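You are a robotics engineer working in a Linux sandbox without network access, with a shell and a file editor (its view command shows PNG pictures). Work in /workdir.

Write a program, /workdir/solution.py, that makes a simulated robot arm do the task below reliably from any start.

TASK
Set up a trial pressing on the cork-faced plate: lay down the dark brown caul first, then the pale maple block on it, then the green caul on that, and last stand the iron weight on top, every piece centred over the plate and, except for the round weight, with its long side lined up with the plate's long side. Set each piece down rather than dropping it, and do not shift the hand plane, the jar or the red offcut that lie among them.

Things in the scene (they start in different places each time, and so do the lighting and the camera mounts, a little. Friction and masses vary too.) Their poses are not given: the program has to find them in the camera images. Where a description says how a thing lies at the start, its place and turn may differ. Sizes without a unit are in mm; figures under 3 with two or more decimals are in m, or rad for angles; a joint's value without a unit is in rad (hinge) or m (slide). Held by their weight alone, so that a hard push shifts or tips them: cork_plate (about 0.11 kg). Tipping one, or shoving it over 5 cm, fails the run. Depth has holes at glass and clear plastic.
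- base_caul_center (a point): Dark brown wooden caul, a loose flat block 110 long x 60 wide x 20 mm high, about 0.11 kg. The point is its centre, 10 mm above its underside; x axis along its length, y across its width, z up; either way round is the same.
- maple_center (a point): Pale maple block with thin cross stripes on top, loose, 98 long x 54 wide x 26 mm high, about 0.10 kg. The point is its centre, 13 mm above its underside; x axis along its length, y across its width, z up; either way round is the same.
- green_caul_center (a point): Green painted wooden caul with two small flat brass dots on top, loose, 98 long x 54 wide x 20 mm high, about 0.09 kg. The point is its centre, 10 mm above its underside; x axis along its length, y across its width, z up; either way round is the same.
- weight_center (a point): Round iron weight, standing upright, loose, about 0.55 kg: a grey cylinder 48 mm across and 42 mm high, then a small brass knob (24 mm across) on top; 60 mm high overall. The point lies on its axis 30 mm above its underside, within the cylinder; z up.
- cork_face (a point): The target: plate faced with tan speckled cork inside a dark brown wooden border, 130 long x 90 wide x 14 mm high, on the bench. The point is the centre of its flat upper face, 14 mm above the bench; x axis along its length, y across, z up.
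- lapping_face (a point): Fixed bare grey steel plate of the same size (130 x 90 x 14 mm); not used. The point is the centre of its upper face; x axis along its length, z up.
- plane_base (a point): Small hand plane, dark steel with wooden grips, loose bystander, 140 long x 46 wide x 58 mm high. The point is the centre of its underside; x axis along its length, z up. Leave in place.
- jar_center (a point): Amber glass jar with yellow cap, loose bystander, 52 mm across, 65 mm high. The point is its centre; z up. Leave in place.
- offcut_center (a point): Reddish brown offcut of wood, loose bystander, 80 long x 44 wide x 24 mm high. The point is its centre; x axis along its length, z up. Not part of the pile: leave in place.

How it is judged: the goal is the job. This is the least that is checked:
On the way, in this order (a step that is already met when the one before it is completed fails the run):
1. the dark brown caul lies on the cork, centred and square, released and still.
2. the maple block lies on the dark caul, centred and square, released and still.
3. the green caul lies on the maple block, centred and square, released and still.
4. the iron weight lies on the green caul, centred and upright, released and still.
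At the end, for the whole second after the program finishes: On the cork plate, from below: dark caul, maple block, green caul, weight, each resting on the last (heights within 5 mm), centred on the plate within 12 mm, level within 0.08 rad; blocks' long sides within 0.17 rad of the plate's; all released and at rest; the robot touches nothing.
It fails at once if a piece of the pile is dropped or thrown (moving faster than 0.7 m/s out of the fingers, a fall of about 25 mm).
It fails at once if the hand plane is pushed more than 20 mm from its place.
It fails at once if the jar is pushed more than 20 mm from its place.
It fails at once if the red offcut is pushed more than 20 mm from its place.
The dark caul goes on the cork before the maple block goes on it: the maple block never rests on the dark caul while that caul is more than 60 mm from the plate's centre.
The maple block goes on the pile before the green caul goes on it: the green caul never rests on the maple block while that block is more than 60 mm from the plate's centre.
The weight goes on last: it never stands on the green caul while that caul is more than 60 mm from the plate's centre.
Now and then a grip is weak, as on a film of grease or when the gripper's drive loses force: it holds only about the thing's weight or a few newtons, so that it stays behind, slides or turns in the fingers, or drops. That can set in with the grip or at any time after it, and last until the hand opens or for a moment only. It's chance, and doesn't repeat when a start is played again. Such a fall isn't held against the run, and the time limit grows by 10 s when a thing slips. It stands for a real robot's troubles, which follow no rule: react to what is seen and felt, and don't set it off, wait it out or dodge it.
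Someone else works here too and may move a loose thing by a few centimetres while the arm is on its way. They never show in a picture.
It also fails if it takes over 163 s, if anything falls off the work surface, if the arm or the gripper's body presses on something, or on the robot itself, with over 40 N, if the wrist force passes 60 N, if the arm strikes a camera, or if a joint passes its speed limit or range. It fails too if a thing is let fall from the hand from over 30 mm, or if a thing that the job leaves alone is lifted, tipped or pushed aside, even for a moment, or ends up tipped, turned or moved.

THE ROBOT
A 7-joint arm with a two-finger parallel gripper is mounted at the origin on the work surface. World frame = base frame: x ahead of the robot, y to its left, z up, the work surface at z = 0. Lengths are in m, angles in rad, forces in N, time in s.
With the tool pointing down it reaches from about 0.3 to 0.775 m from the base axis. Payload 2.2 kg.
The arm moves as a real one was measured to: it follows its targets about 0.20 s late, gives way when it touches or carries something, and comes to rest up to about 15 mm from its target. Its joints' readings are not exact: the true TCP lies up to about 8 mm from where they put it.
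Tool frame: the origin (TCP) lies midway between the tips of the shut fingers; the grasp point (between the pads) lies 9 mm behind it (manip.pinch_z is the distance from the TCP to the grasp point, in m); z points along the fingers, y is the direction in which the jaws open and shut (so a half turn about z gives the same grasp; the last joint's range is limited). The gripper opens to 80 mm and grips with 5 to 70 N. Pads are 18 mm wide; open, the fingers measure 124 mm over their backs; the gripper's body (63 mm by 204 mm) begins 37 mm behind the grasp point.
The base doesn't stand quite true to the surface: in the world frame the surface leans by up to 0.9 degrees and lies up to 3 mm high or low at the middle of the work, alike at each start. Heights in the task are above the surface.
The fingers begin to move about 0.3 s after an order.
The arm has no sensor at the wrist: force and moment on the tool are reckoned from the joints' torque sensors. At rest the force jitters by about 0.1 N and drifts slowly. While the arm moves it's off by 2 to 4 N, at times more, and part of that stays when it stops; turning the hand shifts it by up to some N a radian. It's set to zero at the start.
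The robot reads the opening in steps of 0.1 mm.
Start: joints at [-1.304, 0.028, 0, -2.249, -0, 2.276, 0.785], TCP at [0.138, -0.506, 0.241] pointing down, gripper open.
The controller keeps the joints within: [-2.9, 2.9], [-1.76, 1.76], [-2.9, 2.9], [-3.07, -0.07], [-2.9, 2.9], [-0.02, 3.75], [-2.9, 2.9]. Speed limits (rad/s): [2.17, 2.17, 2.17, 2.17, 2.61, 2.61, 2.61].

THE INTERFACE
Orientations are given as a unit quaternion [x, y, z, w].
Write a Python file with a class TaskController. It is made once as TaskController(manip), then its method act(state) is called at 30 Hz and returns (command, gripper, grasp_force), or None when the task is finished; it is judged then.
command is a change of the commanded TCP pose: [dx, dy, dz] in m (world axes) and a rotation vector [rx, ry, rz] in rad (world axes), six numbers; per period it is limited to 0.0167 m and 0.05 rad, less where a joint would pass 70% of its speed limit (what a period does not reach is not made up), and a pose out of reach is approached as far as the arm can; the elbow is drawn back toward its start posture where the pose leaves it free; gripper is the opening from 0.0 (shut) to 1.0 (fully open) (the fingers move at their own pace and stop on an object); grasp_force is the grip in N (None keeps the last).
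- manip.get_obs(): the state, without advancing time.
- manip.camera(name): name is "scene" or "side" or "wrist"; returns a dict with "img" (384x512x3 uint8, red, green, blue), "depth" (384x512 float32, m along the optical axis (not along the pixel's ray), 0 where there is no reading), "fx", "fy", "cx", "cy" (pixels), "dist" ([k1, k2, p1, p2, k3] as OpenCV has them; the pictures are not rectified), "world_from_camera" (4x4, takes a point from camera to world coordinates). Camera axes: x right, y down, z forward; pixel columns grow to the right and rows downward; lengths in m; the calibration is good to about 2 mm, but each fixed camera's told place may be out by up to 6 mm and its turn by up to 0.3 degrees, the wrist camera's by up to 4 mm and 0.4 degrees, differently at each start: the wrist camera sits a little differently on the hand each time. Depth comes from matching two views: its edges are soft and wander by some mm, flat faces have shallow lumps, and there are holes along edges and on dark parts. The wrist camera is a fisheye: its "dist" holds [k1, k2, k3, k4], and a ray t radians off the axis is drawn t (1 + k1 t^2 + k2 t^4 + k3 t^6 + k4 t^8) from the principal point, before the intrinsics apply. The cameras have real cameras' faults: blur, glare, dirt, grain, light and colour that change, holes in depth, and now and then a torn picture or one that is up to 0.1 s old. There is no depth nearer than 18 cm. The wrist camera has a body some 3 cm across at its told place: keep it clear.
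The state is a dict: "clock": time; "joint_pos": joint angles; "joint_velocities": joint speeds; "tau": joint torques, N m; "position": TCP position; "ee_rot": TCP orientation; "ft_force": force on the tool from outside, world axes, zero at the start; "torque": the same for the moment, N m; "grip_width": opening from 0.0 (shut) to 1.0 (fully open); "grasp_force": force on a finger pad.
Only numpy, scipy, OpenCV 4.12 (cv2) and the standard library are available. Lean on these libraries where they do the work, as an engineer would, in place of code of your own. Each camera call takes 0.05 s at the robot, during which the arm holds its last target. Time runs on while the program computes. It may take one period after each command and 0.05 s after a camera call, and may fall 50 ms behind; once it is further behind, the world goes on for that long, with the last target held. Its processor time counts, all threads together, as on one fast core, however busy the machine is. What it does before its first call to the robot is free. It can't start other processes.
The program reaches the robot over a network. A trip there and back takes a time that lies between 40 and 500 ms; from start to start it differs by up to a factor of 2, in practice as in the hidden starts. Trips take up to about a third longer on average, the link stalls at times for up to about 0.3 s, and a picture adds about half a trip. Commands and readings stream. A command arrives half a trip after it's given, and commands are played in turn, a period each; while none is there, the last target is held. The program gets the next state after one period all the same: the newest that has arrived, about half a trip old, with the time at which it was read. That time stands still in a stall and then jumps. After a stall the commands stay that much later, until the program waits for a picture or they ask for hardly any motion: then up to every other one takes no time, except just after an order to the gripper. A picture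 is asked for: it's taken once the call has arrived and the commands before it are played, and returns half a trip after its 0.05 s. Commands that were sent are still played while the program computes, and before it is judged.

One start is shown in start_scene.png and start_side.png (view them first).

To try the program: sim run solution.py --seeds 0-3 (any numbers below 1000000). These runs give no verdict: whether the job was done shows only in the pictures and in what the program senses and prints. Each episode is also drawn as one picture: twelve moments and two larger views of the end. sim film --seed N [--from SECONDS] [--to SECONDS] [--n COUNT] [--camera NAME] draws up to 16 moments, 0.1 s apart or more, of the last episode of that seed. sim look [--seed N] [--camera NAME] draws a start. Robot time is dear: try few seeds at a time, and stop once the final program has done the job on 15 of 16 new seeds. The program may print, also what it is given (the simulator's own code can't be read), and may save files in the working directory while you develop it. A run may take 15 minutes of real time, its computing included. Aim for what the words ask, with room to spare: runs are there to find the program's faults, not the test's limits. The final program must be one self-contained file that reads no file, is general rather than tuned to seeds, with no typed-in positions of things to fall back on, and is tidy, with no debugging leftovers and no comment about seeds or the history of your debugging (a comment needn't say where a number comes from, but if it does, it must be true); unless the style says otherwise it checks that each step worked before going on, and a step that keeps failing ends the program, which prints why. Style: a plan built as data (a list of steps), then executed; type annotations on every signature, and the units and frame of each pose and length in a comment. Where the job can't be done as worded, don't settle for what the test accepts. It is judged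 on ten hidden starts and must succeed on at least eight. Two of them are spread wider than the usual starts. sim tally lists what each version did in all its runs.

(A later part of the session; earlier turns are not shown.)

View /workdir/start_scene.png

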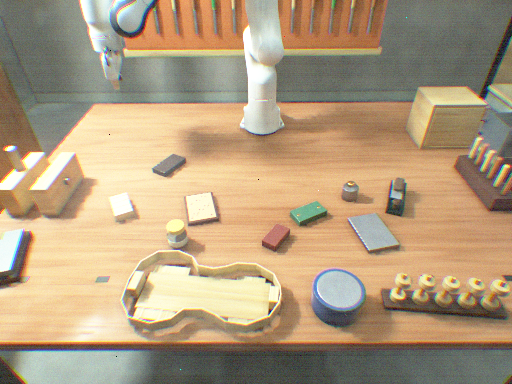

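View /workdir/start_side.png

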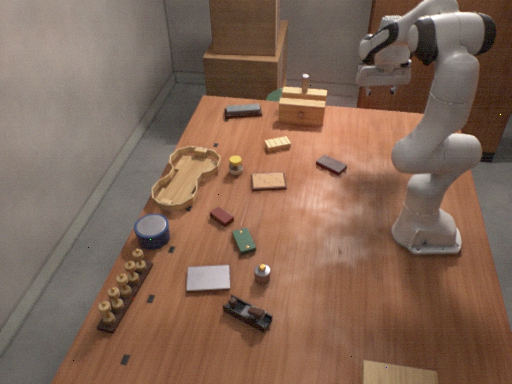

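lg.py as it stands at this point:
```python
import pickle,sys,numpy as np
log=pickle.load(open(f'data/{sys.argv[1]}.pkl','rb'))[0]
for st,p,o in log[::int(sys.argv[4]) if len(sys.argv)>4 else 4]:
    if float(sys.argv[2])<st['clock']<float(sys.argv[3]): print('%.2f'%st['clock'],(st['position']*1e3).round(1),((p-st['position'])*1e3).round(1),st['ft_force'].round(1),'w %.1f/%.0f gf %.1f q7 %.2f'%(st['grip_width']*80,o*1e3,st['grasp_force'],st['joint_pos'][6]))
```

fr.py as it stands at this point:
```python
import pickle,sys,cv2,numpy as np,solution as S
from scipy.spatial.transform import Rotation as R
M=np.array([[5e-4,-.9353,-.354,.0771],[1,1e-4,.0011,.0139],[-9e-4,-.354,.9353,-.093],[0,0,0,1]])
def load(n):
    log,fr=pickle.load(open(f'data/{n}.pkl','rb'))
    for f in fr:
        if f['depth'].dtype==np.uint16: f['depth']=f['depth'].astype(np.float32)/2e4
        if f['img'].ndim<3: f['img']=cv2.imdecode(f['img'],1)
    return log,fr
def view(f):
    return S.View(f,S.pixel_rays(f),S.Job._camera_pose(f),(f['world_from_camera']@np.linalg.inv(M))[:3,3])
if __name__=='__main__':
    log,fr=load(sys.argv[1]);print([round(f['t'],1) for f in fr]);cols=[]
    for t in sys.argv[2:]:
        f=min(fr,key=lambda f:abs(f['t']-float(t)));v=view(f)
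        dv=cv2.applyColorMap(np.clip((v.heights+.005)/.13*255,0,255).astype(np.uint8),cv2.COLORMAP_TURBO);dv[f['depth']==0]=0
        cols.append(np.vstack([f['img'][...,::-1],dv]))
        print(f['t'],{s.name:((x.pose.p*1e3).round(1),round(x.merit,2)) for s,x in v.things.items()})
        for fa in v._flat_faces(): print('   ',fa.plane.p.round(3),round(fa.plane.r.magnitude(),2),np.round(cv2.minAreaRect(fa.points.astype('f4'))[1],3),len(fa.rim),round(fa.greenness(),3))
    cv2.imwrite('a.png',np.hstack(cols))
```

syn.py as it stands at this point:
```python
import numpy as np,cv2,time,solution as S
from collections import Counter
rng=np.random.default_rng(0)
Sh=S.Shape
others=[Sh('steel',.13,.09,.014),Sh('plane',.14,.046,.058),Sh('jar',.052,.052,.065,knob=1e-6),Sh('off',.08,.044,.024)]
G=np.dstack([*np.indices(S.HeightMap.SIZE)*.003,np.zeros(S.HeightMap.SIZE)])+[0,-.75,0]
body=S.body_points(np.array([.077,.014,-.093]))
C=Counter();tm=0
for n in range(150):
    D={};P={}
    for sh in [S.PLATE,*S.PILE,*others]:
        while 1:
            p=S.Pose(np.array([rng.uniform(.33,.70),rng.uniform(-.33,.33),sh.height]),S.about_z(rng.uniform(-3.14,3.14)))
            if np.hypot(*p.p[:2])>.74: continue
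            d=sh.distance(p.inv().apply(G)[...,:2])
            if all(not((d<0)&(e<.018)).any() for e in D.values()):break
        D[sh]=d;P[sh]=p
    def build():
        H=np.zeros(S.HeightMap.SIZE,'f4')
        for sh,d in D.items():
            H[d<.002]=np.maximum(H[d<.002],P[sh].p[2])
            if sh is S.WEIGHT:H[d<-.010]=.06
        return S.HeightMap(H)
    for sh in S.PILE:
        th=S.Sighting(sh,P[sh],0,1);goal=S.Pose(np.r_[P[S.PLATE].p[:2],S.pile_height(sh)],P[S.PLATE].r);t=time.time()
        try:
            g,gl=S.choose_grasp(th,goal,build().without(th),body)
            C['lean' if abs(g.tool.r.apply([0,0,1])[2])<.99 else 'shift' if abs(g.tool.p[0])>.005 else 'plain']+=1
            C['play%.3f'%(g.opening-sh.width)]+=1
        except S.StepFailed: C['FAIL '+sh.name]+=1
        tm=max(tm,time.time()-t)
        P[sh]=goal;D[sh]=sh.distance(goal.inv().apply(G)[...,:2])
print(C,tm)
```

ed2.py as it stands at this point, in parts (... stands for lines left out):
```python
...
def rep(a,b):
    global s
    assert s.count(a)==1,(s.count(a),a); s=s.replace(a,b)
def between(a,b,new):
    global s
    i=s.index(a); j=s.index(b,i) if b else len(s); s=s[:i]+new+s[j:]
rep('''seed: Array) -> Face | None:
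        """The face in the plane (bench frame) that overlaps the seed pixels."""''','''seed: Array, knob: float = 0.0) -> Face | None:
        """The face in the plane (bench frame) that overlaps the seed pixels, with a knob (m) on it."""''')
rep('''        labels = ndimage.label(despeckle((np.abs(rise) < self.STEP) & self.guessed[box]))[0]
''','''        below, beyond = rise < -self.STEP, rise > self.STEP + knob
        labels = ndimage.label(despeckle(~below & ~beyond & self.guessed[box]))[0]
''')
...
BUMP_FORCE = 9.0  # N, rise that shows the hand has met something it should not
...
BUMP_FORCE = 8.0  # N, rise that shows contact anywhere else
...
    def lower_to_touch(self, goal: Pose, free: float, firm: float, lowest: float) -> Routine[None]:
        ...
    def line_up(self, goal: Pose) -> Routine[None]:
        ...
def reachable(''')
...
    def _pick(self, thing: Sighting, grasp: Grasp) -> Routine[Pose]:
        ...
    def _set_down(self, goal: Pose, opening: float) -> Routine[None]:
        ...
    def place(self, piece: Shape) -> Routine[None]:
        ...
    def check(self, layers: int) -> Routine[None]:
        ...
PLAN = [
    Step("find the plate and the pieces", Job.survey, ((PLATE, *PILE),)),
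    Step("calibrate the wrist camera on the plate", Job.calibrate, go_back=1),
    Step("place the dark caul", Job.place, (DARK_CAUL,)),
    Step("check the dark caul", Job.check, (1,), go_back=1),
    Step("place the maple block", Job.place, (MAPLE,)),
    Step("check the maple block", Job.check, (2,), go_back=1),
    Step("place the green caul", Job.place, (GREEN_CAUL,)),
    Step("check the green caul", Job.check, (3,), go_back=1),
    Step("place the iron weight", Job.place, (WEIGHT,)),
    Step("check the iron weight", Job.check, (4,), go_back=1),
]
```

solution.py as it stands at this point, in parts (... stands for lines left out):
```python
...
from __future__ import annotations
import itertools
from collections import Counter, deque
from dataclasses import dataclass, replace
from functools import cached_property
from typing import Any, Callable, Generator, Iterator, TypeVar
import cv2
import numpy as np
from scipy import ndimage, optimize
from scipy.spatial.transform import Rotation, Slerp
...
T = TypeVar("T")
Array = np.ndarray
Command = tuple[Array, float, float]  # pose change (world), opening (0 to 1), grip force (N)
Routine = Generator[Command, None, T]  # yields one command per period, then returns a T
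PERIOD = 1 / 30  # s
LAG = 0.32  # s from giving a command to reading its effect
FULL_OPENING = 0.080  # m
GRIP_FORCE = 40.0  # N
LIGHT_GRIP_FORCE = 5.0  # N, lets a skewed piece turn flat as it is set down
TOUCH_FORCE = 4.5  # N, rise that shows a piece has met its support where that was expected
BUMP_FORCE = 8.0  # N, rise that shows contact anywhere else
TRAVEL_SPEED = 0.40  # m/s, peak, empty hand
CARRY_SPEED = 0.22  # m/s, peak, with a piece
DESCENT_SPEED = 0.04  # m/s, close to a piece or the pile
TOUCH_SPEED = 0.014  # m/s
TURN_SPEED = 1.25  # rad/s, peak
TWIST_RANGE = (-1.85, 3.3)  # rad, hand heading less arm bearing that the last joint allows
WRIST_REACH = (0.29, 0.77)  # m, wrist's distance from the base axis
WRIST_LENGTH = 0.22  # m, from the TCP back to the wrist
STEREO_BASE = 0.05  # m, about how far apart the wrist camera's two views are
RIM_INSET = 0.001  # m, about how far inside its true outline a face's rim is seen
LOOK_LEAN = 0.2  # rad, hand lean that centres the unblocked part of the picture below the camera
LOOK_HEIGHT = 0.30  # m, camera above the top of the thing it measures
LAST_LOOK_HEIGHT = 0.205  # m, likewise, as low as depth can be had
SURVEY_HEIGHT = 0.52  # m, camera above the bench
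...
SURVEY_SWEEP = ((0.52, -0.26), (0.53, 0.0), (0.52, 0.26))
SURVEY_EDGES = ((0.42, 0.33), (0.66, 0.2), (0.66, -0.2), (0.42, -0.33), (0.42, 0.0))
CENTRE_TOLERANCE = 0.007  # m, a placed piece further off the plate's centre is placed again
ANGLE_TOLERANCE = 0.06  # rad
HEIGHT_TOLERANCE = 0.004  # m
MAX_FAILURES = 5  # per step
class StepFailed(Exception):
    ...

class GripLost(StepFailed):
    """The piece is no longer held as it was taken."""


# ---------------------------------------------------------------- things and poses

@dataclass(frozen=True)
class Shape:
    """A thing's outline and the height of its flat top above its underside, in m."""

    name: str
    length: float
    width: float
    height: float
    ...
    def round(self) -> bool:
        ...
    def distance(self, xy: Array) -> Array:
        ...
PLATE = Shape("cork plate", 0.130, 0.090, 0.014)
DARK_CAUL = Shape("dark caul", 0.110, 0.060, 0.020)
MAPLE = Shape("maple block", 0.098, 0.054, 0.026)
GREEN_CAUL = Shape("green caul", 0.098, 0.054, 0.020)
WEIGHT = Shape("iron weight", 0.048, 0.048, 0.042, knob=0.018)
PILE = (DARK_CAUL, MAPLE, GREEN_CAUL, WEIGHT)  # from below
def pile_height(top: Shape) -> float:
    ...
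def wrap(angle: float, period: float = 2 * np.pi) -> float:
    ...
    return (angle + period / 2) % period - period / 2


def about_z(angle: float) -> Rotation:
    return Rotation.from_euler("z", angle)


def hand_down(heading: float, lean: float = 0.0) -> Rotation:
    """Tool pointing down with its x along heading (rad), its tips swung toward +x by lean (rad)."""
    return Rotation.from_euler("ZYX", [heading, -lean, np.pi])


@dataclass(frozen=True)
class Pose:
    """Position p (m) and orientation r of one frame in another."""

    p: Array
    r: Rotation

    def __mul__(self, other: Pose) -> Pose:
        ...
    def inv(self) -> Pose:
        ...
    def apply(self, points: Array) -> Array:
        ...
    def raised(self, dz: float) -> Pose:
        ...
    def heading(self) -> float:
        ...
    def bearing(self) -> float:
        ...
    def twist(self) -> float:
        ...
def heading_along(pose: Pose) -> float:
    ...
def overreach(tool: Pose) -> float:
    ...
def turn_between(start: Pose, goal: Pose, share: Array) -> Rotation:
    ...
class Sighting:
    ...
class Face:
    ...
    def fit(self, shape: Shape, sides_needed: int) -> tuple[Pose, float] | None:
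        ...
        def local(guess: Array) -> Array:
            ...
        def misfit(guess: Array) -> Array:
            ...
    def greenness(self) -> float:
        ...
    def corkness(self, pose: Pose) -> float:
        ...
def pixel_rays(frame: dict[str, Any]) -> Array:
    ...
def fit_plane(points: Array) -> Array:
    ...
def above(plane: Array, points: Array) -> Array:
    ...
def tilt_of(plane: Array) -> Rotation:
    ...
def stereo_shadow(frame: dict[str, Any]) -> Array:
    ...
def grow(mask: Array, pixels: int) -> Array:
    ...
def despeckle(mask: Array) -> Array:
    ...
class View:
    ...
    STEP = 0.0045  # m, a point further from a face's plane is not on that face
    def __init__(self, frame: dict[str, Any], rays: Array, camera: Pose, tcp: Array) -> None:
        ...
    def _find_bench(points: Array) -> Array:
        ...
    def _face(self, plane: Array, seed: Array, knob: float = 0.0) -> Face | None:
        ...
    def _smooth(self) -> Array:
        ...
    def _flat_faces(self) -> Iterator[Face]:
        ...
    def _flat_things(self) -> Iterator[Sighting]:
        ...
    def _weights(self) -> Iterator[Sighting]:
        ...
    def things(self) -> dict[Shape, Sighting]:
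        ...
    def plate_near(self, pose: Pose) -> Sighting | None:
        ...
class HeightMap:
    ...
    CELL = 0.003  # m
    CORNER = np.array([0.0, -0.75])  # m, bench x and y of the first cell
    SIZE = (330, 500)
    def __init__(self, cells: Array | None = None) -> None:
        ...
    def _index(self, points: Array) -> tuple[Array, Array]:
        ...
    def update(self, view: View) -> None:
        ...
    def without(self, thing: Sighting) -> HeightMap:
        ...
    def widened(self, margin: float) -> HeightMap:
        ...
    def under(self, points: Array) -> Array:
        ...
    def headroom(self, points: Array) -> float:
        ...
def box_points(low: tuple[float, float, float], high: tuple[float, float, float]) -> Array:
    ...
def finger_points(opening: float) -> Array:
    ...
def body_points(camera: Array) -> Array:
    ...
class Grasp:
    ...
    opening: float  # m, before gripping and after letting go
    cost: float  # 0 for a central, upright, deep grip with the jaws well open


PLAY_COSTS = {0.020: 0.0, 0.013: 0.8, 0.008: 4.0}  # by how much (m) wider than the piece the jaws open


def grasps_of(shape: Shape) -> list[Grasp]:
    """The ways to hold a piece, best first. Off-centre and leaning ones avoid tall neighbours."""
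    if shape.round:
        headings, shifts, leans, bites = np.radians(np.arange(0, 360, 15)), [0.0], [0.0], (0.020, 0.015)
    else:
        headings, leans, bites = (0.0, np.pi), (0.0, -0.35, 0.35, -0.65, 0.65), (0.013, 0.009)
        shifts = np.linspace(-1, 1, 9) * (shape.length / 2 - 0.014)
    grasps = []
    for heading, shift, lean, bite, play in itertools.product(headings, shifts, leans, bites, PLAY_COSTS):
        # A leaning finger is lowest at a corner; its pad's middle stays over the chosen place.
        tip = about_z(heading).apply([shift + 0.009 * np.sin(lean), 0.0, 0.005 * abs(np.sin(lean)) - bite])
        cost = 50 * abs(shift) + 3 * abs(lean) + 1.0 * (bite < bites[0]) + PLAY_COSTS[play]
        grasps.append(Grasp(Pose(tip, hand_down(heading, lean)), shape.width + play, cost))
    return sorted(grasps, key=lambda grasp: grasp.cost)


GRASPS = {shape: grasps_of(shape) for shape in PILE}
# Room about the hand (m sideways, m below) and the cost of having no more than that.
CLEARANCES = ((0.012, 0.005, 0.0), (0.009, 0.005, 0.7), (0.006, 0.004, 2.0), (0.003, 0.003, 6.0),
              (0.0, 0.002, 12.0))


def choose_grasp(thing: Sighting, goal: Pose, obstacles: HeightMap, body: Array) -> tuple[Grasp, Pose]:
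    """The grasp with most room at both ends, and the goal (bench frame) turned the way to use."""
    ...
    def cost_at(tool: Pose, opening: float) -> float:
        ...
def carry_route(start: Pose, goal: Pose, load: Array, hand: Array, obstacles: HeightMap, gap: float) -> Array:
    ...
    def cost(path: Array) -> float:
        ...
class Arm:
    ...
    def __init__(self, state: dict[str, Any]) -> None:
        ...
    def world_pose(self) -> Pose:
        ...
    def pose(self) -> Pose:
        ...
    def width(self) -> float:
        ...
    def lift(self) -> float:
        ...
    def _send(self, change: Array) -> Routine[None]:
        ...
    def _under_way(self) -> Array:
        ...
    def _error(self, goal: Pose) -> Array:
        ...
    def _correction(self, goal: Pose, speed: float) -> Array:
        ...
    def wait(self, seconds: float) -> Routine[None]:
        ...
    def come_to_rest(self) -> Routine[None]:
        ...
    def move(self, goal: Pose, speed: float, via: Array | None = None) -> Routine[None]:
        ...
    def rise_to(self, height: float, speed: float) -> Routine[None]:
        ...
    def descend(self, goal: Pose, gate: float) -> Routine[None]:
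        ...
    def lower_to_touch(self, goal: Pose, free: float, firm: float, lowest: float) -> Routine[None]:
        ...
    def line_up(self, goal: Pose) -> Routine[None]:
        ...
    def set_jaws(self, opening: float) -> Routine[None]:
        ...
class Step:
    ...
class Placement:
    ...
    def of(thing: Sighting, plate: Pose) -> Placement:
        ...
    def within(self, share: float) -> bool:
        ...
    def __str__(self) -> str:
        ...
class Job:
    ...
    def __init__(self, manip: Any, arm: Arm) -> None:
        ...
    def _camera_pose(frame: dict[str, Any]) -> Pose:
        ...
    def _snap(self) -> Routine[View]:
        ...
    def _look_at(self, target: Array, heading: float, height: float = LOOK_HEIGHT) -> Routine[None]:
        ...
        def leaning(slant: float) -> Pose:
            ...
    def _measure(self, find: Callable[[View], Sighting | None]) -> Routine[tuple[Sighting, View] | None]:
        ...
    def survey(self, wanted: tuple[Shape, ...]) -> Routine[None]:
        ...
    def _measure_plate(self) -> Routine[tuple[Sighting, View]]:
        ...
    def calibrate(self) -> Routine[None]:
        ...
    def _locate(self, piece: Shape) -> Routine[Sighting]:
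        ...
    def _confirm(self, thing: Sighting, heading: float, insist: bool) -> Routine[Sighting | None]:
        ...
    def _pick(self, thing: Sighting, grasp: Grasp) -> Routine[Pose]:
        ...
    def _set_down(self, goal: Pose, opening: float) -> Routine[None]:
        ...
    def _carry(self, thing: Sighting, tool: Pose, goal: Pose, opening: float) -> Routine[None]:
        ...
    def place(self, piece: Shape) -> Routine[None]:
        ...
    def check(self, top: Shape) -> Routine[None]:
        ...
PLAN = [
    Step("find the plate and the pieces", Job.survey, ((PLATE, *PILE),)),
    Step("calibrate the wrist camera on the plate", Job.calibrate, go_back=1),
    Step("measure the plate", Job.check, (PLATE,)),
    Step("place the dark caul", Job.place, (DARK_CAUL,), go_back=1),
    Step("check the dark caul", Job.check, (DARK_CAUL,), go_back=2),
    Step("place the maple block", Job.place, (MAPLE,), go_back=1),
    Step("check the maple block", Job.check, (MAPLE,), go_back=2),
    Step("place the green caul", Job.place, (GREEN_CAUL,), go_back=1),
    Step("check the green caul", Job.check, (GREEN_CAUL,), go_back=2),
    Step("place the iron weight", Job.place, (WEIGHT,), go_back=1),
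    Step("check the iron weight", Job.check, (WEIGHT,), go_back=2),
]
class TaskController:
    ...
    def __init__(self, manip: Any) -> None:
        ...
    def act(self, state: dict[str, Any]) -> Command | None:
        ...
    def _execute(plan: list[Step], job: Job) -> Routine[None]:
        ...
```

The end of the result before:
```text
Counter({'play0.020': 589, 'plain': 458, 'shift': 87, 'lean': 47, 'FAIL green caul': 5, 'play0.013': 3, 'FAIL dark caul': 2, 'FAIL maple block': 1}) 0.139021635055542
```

```bash
cd /workdir; python3 - <<'E'
s=open('syn.py').read()
s=s.replace("except S.StepFailed: C['FAIL '+sh.name]+=1","""except S.StepFailed:
            C['FAIL '+sh.name]+=1;im=cv2.applyColorMap((build().cells/.08*255).clip(0,255).astype('u1'),cv2.COLORMAP_TURBO);i,j=build()._index(P[sh].p);cv2.circle(im,(int(j),int(i)),3,(255,255,255),-1);ims.append(im[90:270,110:390]);print(P[sh].p.round(2))""").replace("tm=0","tm=0;ims=[]")
s+="ims+=[ims[0]*0]*12;cv2.imwrite('a.png',np.vstack([np.hstack(ims[k*4:k*4+4]) for k in range(2)]))\n"
open('syn.py','w').write(s)
E
python3 syn.py
```

View /workdir/a.png

```text
[ 0.44 -0.18  0.03]
[ 0.37 -0.08  0.02]
[0.35 0.04 0.02]
[ 0.5  -0.16  0.02]
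[0.62 0.28 0.02]
[ 0.51 -0.29  0.02]
[0.59 0.14 0.02]
[ 0.41 -0.31  0.02]
Counter({'play0.020': 589, 'plain': 458, 'shift': 87, 'lean': 47, 'FAIL green caul': 5, 'play0.013': 3, 'FAIL dark caul': 2, 'FAIL maple block': 1}) 0.1465167999267578
```

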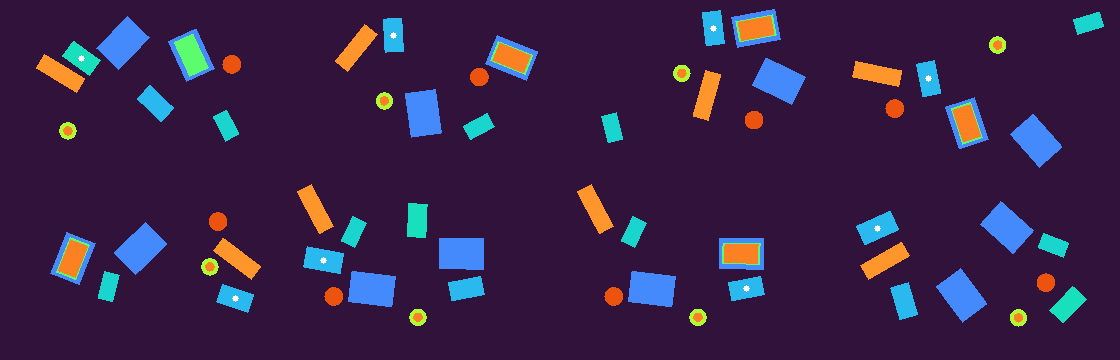

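```bash
cd /workdir; cat > ed6.py <<'E'
exec(open('ed2.py').read().split("rep('''seed")[0])
between('def hand_down','@dataclass(frozen=True)\nclass Pose','''def hand_down(heading: float, lean: float = 0.0, roll: float = 0.0) -> Rotation:
    """Tool pointing down, x along heading, tips swung toward +x by lean, rolled about x (all rad)."""
    return Rotation.from_euler("ZYX", [heading, -lean, np.pi + roll])


''')
between('def grasps_of','GRASPS = ','''def grasps_of(shape: Shape) -> list[Grasp]:
    """The ways to hold a piece, best first. Off-centre and slanting ones avoid tall neighbours."""
    slants = [(0.0, 0.0)]  # rad, lean and roll
    if shape.round:
        headings, shifts, bites = np.radians(np.arange(0, 360, 15)), [0.0], (0.020, 0.015)
    else:
        headings, shifts, bites = (0.0, np.pi), np.linspace(-1, 1, 9) * (shape.length / 2 - 0.014), (0.013, 0.009)
        slants += [(lean, 0.0) for lean in (-0.35, 0.35, -0.65, 0.65)]
        slants += [(0.0, roll) for roll in (-0.12, 0.12, -0.2, 0.2)]
    grasps = []
    for heading, shift, (lean, roll), bite, play in itertools.product(headings, shifts, slants, bites, PLAY_COSTS):
        # A leaning finger is lowest at a corner; its pad's middle stays over the chosen place.
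        tip = about_z(heading).apply([shift + 0.009 * np.sin(lean), 0.0, 0.005 * abs(np.sin(lean)) - bite])
        cost = 50 * abs(shift) + 3 * abs(lean) + 25 * abs(roll) + 1.0 * (bite < bites[0]) + PLAY_COSTS[play]
        grasps.append(Grasp(Pose(tip, hand_down(heading, lean, roll)), shape.width + play, cost))
    return sorted(grasps, key=lambda grasp: grasp.cost)


''')
open('solution.py','w').write(s)
E
python3 ed6.py; python3 syn.py
cat > force.py <<'E'

def _zax(g): return (about_z(-Pose(g.tool.p,g.tool.r).heading)*g.tool.r).apply([0,0,1.])
GRASPS[DARK_CAUL]=[g for g in GRASPS[DARK_CAUL] if abs(_zax(g)[0])>.5 and abs(g.tool.p[0])>.025]
GRASPS[MAPLE]=[g for g in GRASPS[MAPLE] if abs(_zax(g)[1])>.15]
GRASPS[GREEN_CAUL]=[g for g in GRASPS[GREEN_CAUL] if abs(_zax(g)[1])>.15 and g.tool.p[2]>-.01]
E
cat solution.py patch.py force.py > devf.py; sim run devf.py --seeds 8,9
```

```text
[ 0.44 -0.18  0.03]
Counter({'play0.020': 594, 'plain': 464, 'shift': 91, 'lean': 44, 'play0.013': 5, 'FAIL maple block': 1}) 0.21697402000427246
seed 8: ran (109.47 s, 0.06 s of it while the program computed)
  peaks (forces smoothed over 0.04 s; joint_speed as a share of its limit): {'wrist_N': 10.67, 'joint_speed': 0.71}; upsets: ['base_caul was moved 16 mm at 20.3 s']
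  printed:
      [14.6] mount err [2.5 2.6 0.5] plate [ 390. -261.   14.]
      [19.7] grasp dark caul at [716.3  96.9  20.1] cost 4.0 tip [-26.   0.  -6.] open 0.080 twist -0.18->0.74 merit 0.98
    The dark caul is not where it was; measuring it again.
      [23.1] grasp dark caul at [725.3 109.5  20.1] cost 4.0 tip [-26.   0.  -6.] open 0.080 twist -0.20->0.74 merit 0.97
      [24.5-28.2] held w 59.0 off [-18.2   0.9 -20. ] F [4.7 1.8 2.7]
      [32.7-34.4] touch err [ 0.7 -0.5 -0. ] dF 5.5
    The dark caul is 4.4 mm off centre, +0.1 mm off in height, -0.01 rad off square and 0.00 rad off level.
      [41.8] grasp maple block at [590.6 272.7  26. ] cost 6.0 tip [ 0.  0. -9.] open 0.074 twist -1.44->0.78 merit 0.96
    48.3 s: could not place the maple block: the fingers closed to 23 mm, not on the maple block
    The dark caul is 4.3 mm off centre, +0.1 mm off in height, +0.00 rad off square and 0.00 rad off level.
      [56.5] grasp maple block at [582.  268.2  26. ] cost 6.0 tip [ 0.  0. -9.] open 0.074 twist -1.46->0.78 merit 0.97
    63.5 s: could not place the maple block: the fingers closed to 25 mm, not on the maple block
    The dark caul is 4.1 mm off centre, +0.1 mm off in height, +0.00 rad off square and 0.00 rad off level.
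      [71.5] grasp maple block at [573.1 262.4  26. ] cost 6.0 tip [ 0.  0. -9.] open 0.074 twist -1.45->0.78 merit 0.96
    78.3 s: could not place the maple block: the fingers closed to 25 mm, not on the maple block
    The dark caul is 4.2 mm off centre, +0.1 mm off in height, -0.00 rad off square and 0.00 rad off level.
      [86.4] grasp maple block at [563.5 256.4  26. ] cost 6.0 tip [ 0.  0. -9.] open 0.074 twist -1.44->0.78 merit 0.96
    93.2 s: could not place the maple block: the fingers closed to 25 mm, not on the maple block
    The dark caul is 4.0 mm off centre, +0.1 mm off in height, +0.00 rad off square and 0.00 rad off level.
      [101.3] grasp maple block at [553.9 250.8  26. ] cost 6.0 tip [ 0.  0. -9.] open 0.074 twist -1.45->0.78 merit 0.93
    108.1 s: could not place the maple block: the fingers closed to 25 mm, not on the maple block
    Giving up: failed 5 times to place the maple block.
      log data/r5bbb.pkl
seed 9: ran (109.35 s, 0.05 s of it while the program computed)
  peaks (forces smoothed over 0.04 s; joint_speed as a share of its limit): {'wrist_N': 10.28, 'joint_speed': 0.71}; upsets: ['base_caul was moved 22 mm at 20.3 s']
  printed:
      [14.4] mount err [ 1.3 -0.6  0.2] plate [647. 243.  14.]
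      [19.7] grasp dark caul at [450.6 330.6  20. ] cost 4.5 tip [25. -0. -6.] open 0.080 twist -1.19->-0.06 merit 0.96
    The dark caul is not where it was; measuring it again.
      [23.3] grasp dark caul at [431.3 319.6  20. ] cost 4.5 tip [25. -0. -6.] open 0.080 twist -1.20->-0.06 merit 0.97
      [24.8-28.4] held w 58.6 off [23.   1.  10.7] F [-2.2  2.9  1. ]
      [31.1-33.0] touch err [2.8 2.7 1.8] dF 5.9
    The dark caul is 4.9 mm off centre, +0.0 mm off in height, +0.01 rad off square and 0.00 rad off level.
      [40.6] grasp maple block at [ 414.7 -446.6   25.9] cost 6.0 tip [ 0.  0. -9.] open 0.074 twist -1.02->-0.06 merit 0.95
    47.2 s: could not place the maple block: the fingers closed to 22 mm, not on the maple block
    The dark caul is 4.9 mm off centre, +0.0 mm off in height, +0.01 rad off square and 0.00 rad off level.
      [55.7] grasp maple block at [ 404.3 -445.    26. ] cost 6.0 tip [ 0.  0. -9.] open 0.074 twist -1.01->-0.05 merit 0.94
    62.4 s: could not place the maple block: the fingers closed to 20 mm, not on the maple block
    The dark caul is 5.0 mm off centre, +0.0 mm off in height, +0.01 rad off square and 0.00 rad off level.
      [71.0] grasp maple block at [ 393.4 -442.5   26. ] cost 6.0 tip [ 0.  0. -9.] open 0.074 twist -0.99->-0.05 merit 0.95
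    77.6 s: could not place the maple block: the fingers closed to 20 mm, not on the maple block
    The dark caul is 4.9 mm off centre, +0.0 mm off in height, +0.00 rad off square and 0.00 rad off level.
      [86.0] grasp maple block at [ 382.3 -440.5   25.9] cost 6.0 tip [ 0.  0. -9.] open 0.074 twist -0.98->-0.05 merit 0.95
    92.8 s: could not place the maple block: the fingers closed to 21 mm, not on the maple block
    The dark caul is 4.9 mm off centre, -0.0 mm off in height, +0.01 rad off square and 0.00 rad off level.
      [101.3] grasp maple block at [ 371.3 -438.6   25.9] cost 6.0 tip [ 0.  0. -9.] open 0.074 twist -0.97->-0.06 merit 0.96
    107.9 s: could not place the maple block: the fingers closed to 20 mm, not on the maple block
    Giving up: failed 5 times to place the maple block.
      log data/r84c8.pkl
seed 8 drawn, picture: /workdir/pics/film_30_8.png
seed 9 drawn, picture: /workdir/pics/film_30_9.png
2 run
```

```bash
cd /workdir; cat > touch.py <<'E'

def _touch(self):
    arm=self.arm; pl=self.seen[PLATE].pose
    g=Pose(pl.p.copy(),hand_down(heading_along(pl)))
    arm.opening=0.0
    yield from arm.move(g.raised(.03),CARRY_SPEED,via=np.array([g.raised(.1).p]))
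    yield from arm.line_up(g)
    free=arm.lift
    yield from arm.lower_to_touch(g,free,8,0.0)
    print('ZERR',(arm.pose.p[2]-pl.p[2])*1e3, 'floor',arm.floor, pl.p)
PLAN[3:]=[Step('touch',_touch)]
E
cat solution.py patch.py touch.py > devt.py; sim run devt.py --seeds 5,7,8,9 | grep -E "seed .*ran|ZERR|mount"
```

```text
seed 5: ran (23.69 s)
      [14.4] mount err [-1.5 -0.2 -0.3] plate [348. 383.  14.]
    ZERR -0.160638301201093 floor 0.0006373184152768385 [0.34941165 0.38255189 0.01389288]
seed 7: ran (21.98 s)
      [14.3] mount err [1.5 2.7 0.3] plate [552. 136.  14.]
    ZERR -1.4789468878676597 floor 0.0029931004725823607 [0.55418563 0.13703197 0.01396686]
seed 8: ran (21.68 s)
      [14.6] mount err [2.5 2.6 0.5] plate [ 390. -261.   14.]
    ZERR -1.8164074612804504 floor 0.0004662319347789601 [ 0.39166576 -0.26118723  0.01393279]
seed 9: ran (22.54 s)
      [14.4] mount err [ 1.3 -0.6  0.2] plate [647. 243.  14.]
    ZERR -2.8757719555857557 floor 0.006348878004462877 [0.64850054 0.24362855 0.01393185]
```

```bash
cd /workdir; cat > ed7.py <<'E'
exec(open('ed2.py').read().split("rep('''seed")[0])
rep('''        # A leaning finger is lowest at a corner; its pad's middle stays over the chosen place.
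        tip = about_z(heading).apply([shift + 0.009 * np.sin(lean), 0.0, 0.005 * abs(np.sin(lean)) - bite])
''','''        # bite (m) is how far the higher finger reaches down the side; a leaning one is lowest at a corner.
        depth = bite - 0.005 * abs(np.sin(lean)) + abs(roll) * shape.width / 2
        tip = about_z(heading).apply([shift + 0.009 * np.sin(lean), 0.0, -depth])
''')
rep("(-0.35, 0.35, -0.65, 0.65)","(-0.35, 0.35, -0.65, 0.65, -0.85, 0.85)")
rep("(-0.12, 0.12, -0.2, 0.2)","(-0.11, 0.11, -0.18, 0.18)")
rep("3 * abs(lean) + 25","(2 + 2 * abs(lean)) * abs(lean) + 25")
open('solution.py','w').write(s)
E
python3 ed7.py; python3 syn.py
cat > force.py <<'E'

def _zax(g): return (about_z(-Pose(g.tool.p,g.tool.r).heading)*g.tool.r).apply([0,0,1.])
GRASPS[DARK_CAUL]=[g for g in GRASPS[DARK_CAUL] if abs(_zax(g)[0])>.7 and abs(g.tool.p[0])>.035]
GRASPS[MAPLE]=[g for g in GRASPS[MAPLE] if abs(_zax(g)[1])>.15]
GRASPS[GREEN_CAUL]=[g for g in GRASPS[GREEN_CAUL] if abs(_zax(g)[1])>.1]
_s0=Arm._send
def _send(self,ch):
    if self.held_width and self.held_width<.05 and not hasattr(self,'dr') and self.pose.p[2]>.085:
        self.dr=1; self.opening=.056; print('  DROP',_t(),self.pose.p)
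    if self.opening==.056 and self.width>.05: self.opening=0.
    yield from _s0(self,ch)
Arm._send=_send
E
cat solution.py patch.py force.py > devf.py; sim run devf.py --seeds 8,9
```

```text
[ 0.44 -0.18  0.03]
[ 0.37 -0.08  0.02]
[0.35 0.04 0.02]
[0.59 0.14 0.02]
Counter({'play0.020': 590, 'plain': 459, 'shift': 84, 'lean': 53, 'play0.013': 6, 'FAIL green caul': 3, 'FAIL maple block': 1}) 0.29667043685913086
seed 8: stopped at 163.01 s: out of time (163.01 s, 0.22 s of it while the program computed)
  peaks (forces smoothed over 0.04 s; joint_speed as a share of its limit): {'wrist_N': 6.32, 'joint_speed': 0.71}; upsets: ['base_caul was moved 16 mm at 20.3 s']
  printed:
      [14.6] mount err [2.5 2.6 0.5] plate [ 390. -261.   14.]
      [19.7] grasp dark caul at [716.3  96.9  20.1] cost 5.7 tip [-38.   0.  -5.] open 0.080 twist -0.18->0.73 merit 0.98
    The dark caul is not where it was; measuring it again.
      [23.1] grasp dark caul at [725.3 109.5  20.1] cost 5.7 tip [-38.   0.  -5.] open 0.080 twist -0.20->0.73 merit 0.97
      [24.5-28.5] held w 59.1 off [-21.8   0.3 -31.5] F [4.3 1.6 2.9]
      [33.1-34.5] touch err [-0.9  1.2  1. ] dF 4.5
    The dark caul is 5.4 mm off centre, +0.1 mm off in height, -0.02 rad off square and 0.00 rad off level.
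      [42.1] grasp maple block at [590.7 272.4  26. ] cost 6.3 tip [  0.   0. -14.] open 0.067 twist -1.44->0.78 merit 0.97
      [43.5-47.0] held w 54.4 off [ -1.1   3.4 -12.7] F [2.1 1.2 1.3]
      [53.0-54.5] touch err [ 1.1 -2.4  0.4] dF 3.2
    The maple block is 6.4 mm off centre, +0.1 mm off in height, -0.01 rad off square and 0.00 rad off level.
      [61.1] grasp green caul at [ 626.5 -264.5   20. ] cost 4.5 tip [  0.   0. -12.] open 0.067 twist 2.49->0.78 merit 0.98
      [65.8-69.8] held w 53.5 off [  0.3   0.3 -10.9] F [ 4.4 11.   1.2]
      [73.1-74.8] touch err [-0.5  0.3 -0.2] dF 5.4
    The green caul is 4.8 mm off centre, +0.0 mm off in height, +0.01 rad off square and 0.00 rad off level.
      [81.2] grasp iron weight at [413.2 382.7  42. ] cost 0.0 tip [  0.   0. -20.] open 0.068 twist 0.23->-0.01 merit 0.91
      [82.7-86.5] held w 46.5 off [ -0.8  -0.4 -19.5] F [11.3  7.4  1.2]
      DROP 90.775 [ 0.38470072 -0.12728669  0.08665382]
    92.3 s: could not place the iron weight: the piece slipped in the fingers
    The green caul is 2.6 mm off centre, +0.1 mm off in height, +0.02 rad off square and 0.00 rad off level.
    112.9 s: could not place the iron weight: cannot find the iron weight lying right way up
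    The green caul is 3.4 mm off centre, +0.1 mm off in height, +0.01 rad off square and 0.00 rad off level.
    132.8 s: could not place the iron weight: cannot find the iron weight lying right way up
    The green caul is 2.7 mm off centre, +0.1 mm off in height, +0.02 rad off square and 0.00 rad off level.
    153.0 s: could not place the iron weight: cannot find the iron weight lying right way up
    The green caul is 3.3 mm off centre, +0.1 mm off in height, +0.01 rad off square and 0.00 rad off level.
      log data/r8759.pkl
seed 9: ran (40.9 s, 0.06 s of it while the program computed)
  peaks (forces smoothed over 0.04 s; joint_speed as a share of its limit): {'wrist_N': 1.4, 'joint_speed': 0.57}
  printed:
      [14.4] mount err [ 1.3 -0.6  0.2] plate [647. 243.  14.]
    19.7 s: could not place the dark caul: there is no room for the hand at the dark caul
    24.6 s: could not place the dark caul: there is no room for the hand at the dark caul
    29.5 s: could not place the dark caul: there is no room for the hand at the dark caul
    34.5 s: could not place the dark caul: there is no room for the hand at the dark caul
    39.5 s: could not place the dark caul: there is no room for the hand at the dark caul
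    Giving up: failed 5 times to place the dark caul.
      log data/r9e83.pkl
seed 8 drawn, picture: /workdir/pics/film_36_8.png
seed 9 drawn, picture: /workdir/pics/film_36_9.png
2 run
```

```bash
cd /workdir; python3 lg.py r8759 90.3 92.4 2; python3 fr.py r8759 94.3 96.5 99; sim film --seed 8 --from 90.6 --to 92.4 --n 12 --camera scene
```

View /workdir/a.png

View /workdir/pics/film_36_8.png

```text
90.34 [377.4 -56.   49.5] [  4.6 -60.8  41.5] [ 7.   1.3 -6.6] w 46.5/0 gf 40.0 q7 0.69
90.40 [377.8 -67.6  51.5] [  4.8 -59.4  46.6] [ 6.5  1.4 -6.6] w 46.5/0 gf 40.0 q7 0.69
90.47 [378.8 -81.2  55.9] [  4.4 -55.7  49.2] [ 6.9  1.8 -7.4] w 46.5/0 gf 40.0 q7 0.69
90.54 [380.1 -92.3  61.4] [  3.8 -54.2  50.4] [ 6.8  0.7 -6.6] w 46.5/0 gf 40.0 q7 0.69
90.61 [ 381.5 -102.8   68.2] [  2.9 -53.   50.2] [ 7.7  0.7 -7. ] w 46.5/0 gf 40.0 q7 0.69
90.67 [ 383.  -112.8   75.7] [  2. -52.  49.] [ 6.5  2.2 -7. ] w 46.5/0 gf 40.0 q7 0.70
90.74 [ 384.2 -122.5   83.4] [  1.3 -50.9  47.3] [ 5.8  3.  -7.1] w 46.5/0 gf 40.0 q7 0.71
90.81 [ 385.1 -132.    91.1] [  1.  -49.8  45.1] [ 6.1  2.5 -5.6] w 46.5/56 gf 40.0 q7 0.72
90.88 [ 385.8 -141.1   98.4] [  1.  -50.1  39.6] [ 6.2  2.4 -4.7] w 46.5/56 gf 40.0 q7 0.73
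90.93 [ 386.2 -148.9  104.5] [  1.1 -51.2  35.1] [ 5.9  2.  -4.5] w 46.5/56 gf 40.0 q7 0.74
91.01 [ 386.6 -158.6  111.8] [  1.3 -50.1  28. ] [ 6.1  1.6 -5.4] w 46.5/56 gf 40.0 q7 0.75
91.08 [ 387.  -166.9  117.8] [  1.4 -49.8  22. ] [ 7.7  2.3 -5.9] w 46.5/56 gf 40.0 q7 0.76
91.14 [ 387.4 -175.3  122.8] [  1.5 -48.9  17. ] [ 7.1  2.  -6.3] w 46.5/56 gf 40.0 q7 0.76
91.21 [ 387.6 -183.8  126.4] [  1.7 -47.3  13.4] [ 6.8  1.6 -5.2] w 47.2/56 gf 1.7 q7 0.76
91.27 [ 388.5 -191.7  129.6] [  1.1 -42.6  10.2] [ 6.5  0.2 -2.1] w 51.1/0 gf 0.0 q7 0.76
91.34 [ 389.8 -201.7  133.9] [ -0.3 -32.5   5.9] [ 5.2  0.3 -0.5] w 54.9/0 gf 0.0 q7 0.77
91.41 [ 390.3 -210.   137.3] [ -0.8 -24.2   2.5] [ 4.3  0.1 -0.3] w 55.8/0 gf 0.0 q7 0.77
91.47 [ 390.2 -217.7  140. ] [ -0.7 -16.6  -0.2] [ 4.3 -0.1 -0.9] w 55.9/0 gf 0.0 q7 0.77
91.54 [ 389.7 -223.9  141.6] [ -0.2 -10.3  -1.9] [ 4.5 -0.2  0.7] w 56.0/0 gf 0.0 q7 0.77
91.61 [ 389.3 -227.7  142.3] [ 0.3 -6.5 -2.5] [4.  0.1 0.5] w 56.0/0 gf 0.0 q7 0.77
91.67 [ 389.1 -229.1  142.2] [ 0.5 -5.1 -2.5] [4.3 0.6 0.2] w 56.0/0 gf 0.0 q7 0.77
91.74 [ 389.3 -229.1  141.8] [ 0.3 -5.1 -2. ] [4.5 0.7 0.3] w 53.2/0 gf 0.0 q7 0.77
91.81 [ 389.6 -228.4  141.3] [-0.  -5.9 -1.5] [4.8 0.3 0.4] w 47.6/0 gf 0.0 q7 0.77
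91.88 [ 390.  -227.5  140.8] [-0.4 -6.7 -1.1] [4.8 0.2 0.1] w 41.2/0 gf 0.0 q7 0.77
91.94 [ 390.2 -226.9  140.6] [-0.7 -7.3 -0.8] [4.9 0.1 0.4] w 34.6/0 gf 0.0 q7 0.78
92.00 [ 390.4 -226.7  140.5] [-0.8 -7.6 -0.7] [ 5.  -0.2  0.1] w 28.9/0 gf 0.0 q7 0.78
92.08 [ 390.5 -226.6  140.4] [-0.9 -7.6 -0.6] [ 4.9 -0.4  0.4] w 21.4/0 gf 0.0 q7 0.78
92.14 [ 390.5 -226.7  140.4] [-0.9 -7.6 -0.6] [ 4.9 -0.4  0.5] w 14.7/0 gf 0.0 q7 0.78
92.21 [ 390.4 -226.8  140.4] [-0.9 -7.4 -0.7] [ 4.9 -0.3  0.4] w 8.1/0 gf 0.0 q7 0.78
92.28 [ 390.4 -226.9  140.4] [-0.8 -7.3 -0.6] [ 4.8 -0.3  0.2] w 2.4/0 gf 0.0 q7 0.78
92.34 [ 390.4 -227.   140.4] [-0.8 -7.3 -0. ] [ 4.7 -0.3  0.3] w 0.6/0 gf 0.0 q7 0.78
[0.0, 2.2, 4.2, 6.2, 9.5, 9.7, 14.2, 14.4, 16.3, 16.5, 19.2, 19.5, 21.1, 22.7, 22.9, 24.3, 37.5, 37.7, 41.6, 41.9, 43.3, 57.4, 57.6, 60.7, 61.0, 65.6, 77.6, 77.8, 80.8, 81.0, 82.5, 94.7, 94.9, 96.7, 96.9, 98.8, 100.5, 102.5, 104.2, 106.3, 108.7, 110.8, 112.7, 114.7, 114.9, 116.6, 116.8, 118.7, 120.4, 122.5, 124.2, 126.2, 128.7, 130.7, 132.6, 134.7, 135.0, 136.7, 136.9, 138.8, 140.6, 142.6, 144.3, 146.4, 148.8, 150.8, 152.8, 154.8, 155.0, 156.7, 156.9]
94.7083 {'green caul': (array([ 385.7, -264.6,   80.1]), 0.94)}
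    [ 0.49  -0.101  0.024] 0.0 [0.079 0.045] 188 -0.185
    [ 0.506 -0.456  0.014] 0.0 [0.091 0.133] 398 0.0
    [ 0.387 -0.264  0.08 ] 0.0 [0.097 0.054] 323 0.141
96.6833 {'green caul': (array([ 389.4, -261.3,   80. ]), 0.98)}
    [ 0.39  -0.261  0.08 ] 0.0 [0.097 0.055] 444 0.126
    [ 0.493 -0.098  0.024] 0.0 [0.08  0.044] 205 -0.215
    [ 0.389 -0.226  0.013] 0.17 [0.129 0.022] 230 -0.116
98.75 {'green caul': (array([ 385.7, -265.5,   80.2]), 0.85)}
    [ 0.712 -0.659  0.036] 0.0 [0.127 0.052] 196 0.0
    [ 0.508 -0.459  0.014] 0.0 [0.091 0.13 ] 347 0.0
    [ 0.453 -0.638  0.1  ] 0.0 [0.195 0.056] 227 -0.02
    [ 0.491 -0.102  0.024] 0.0 [0.081 0.044] 162 -0.264
    [ 0.387 -0.265  0.08 ] 0.0 [0.098 0.054] 213 0.15
picture: /workdir/pics/part_1_8.png
```

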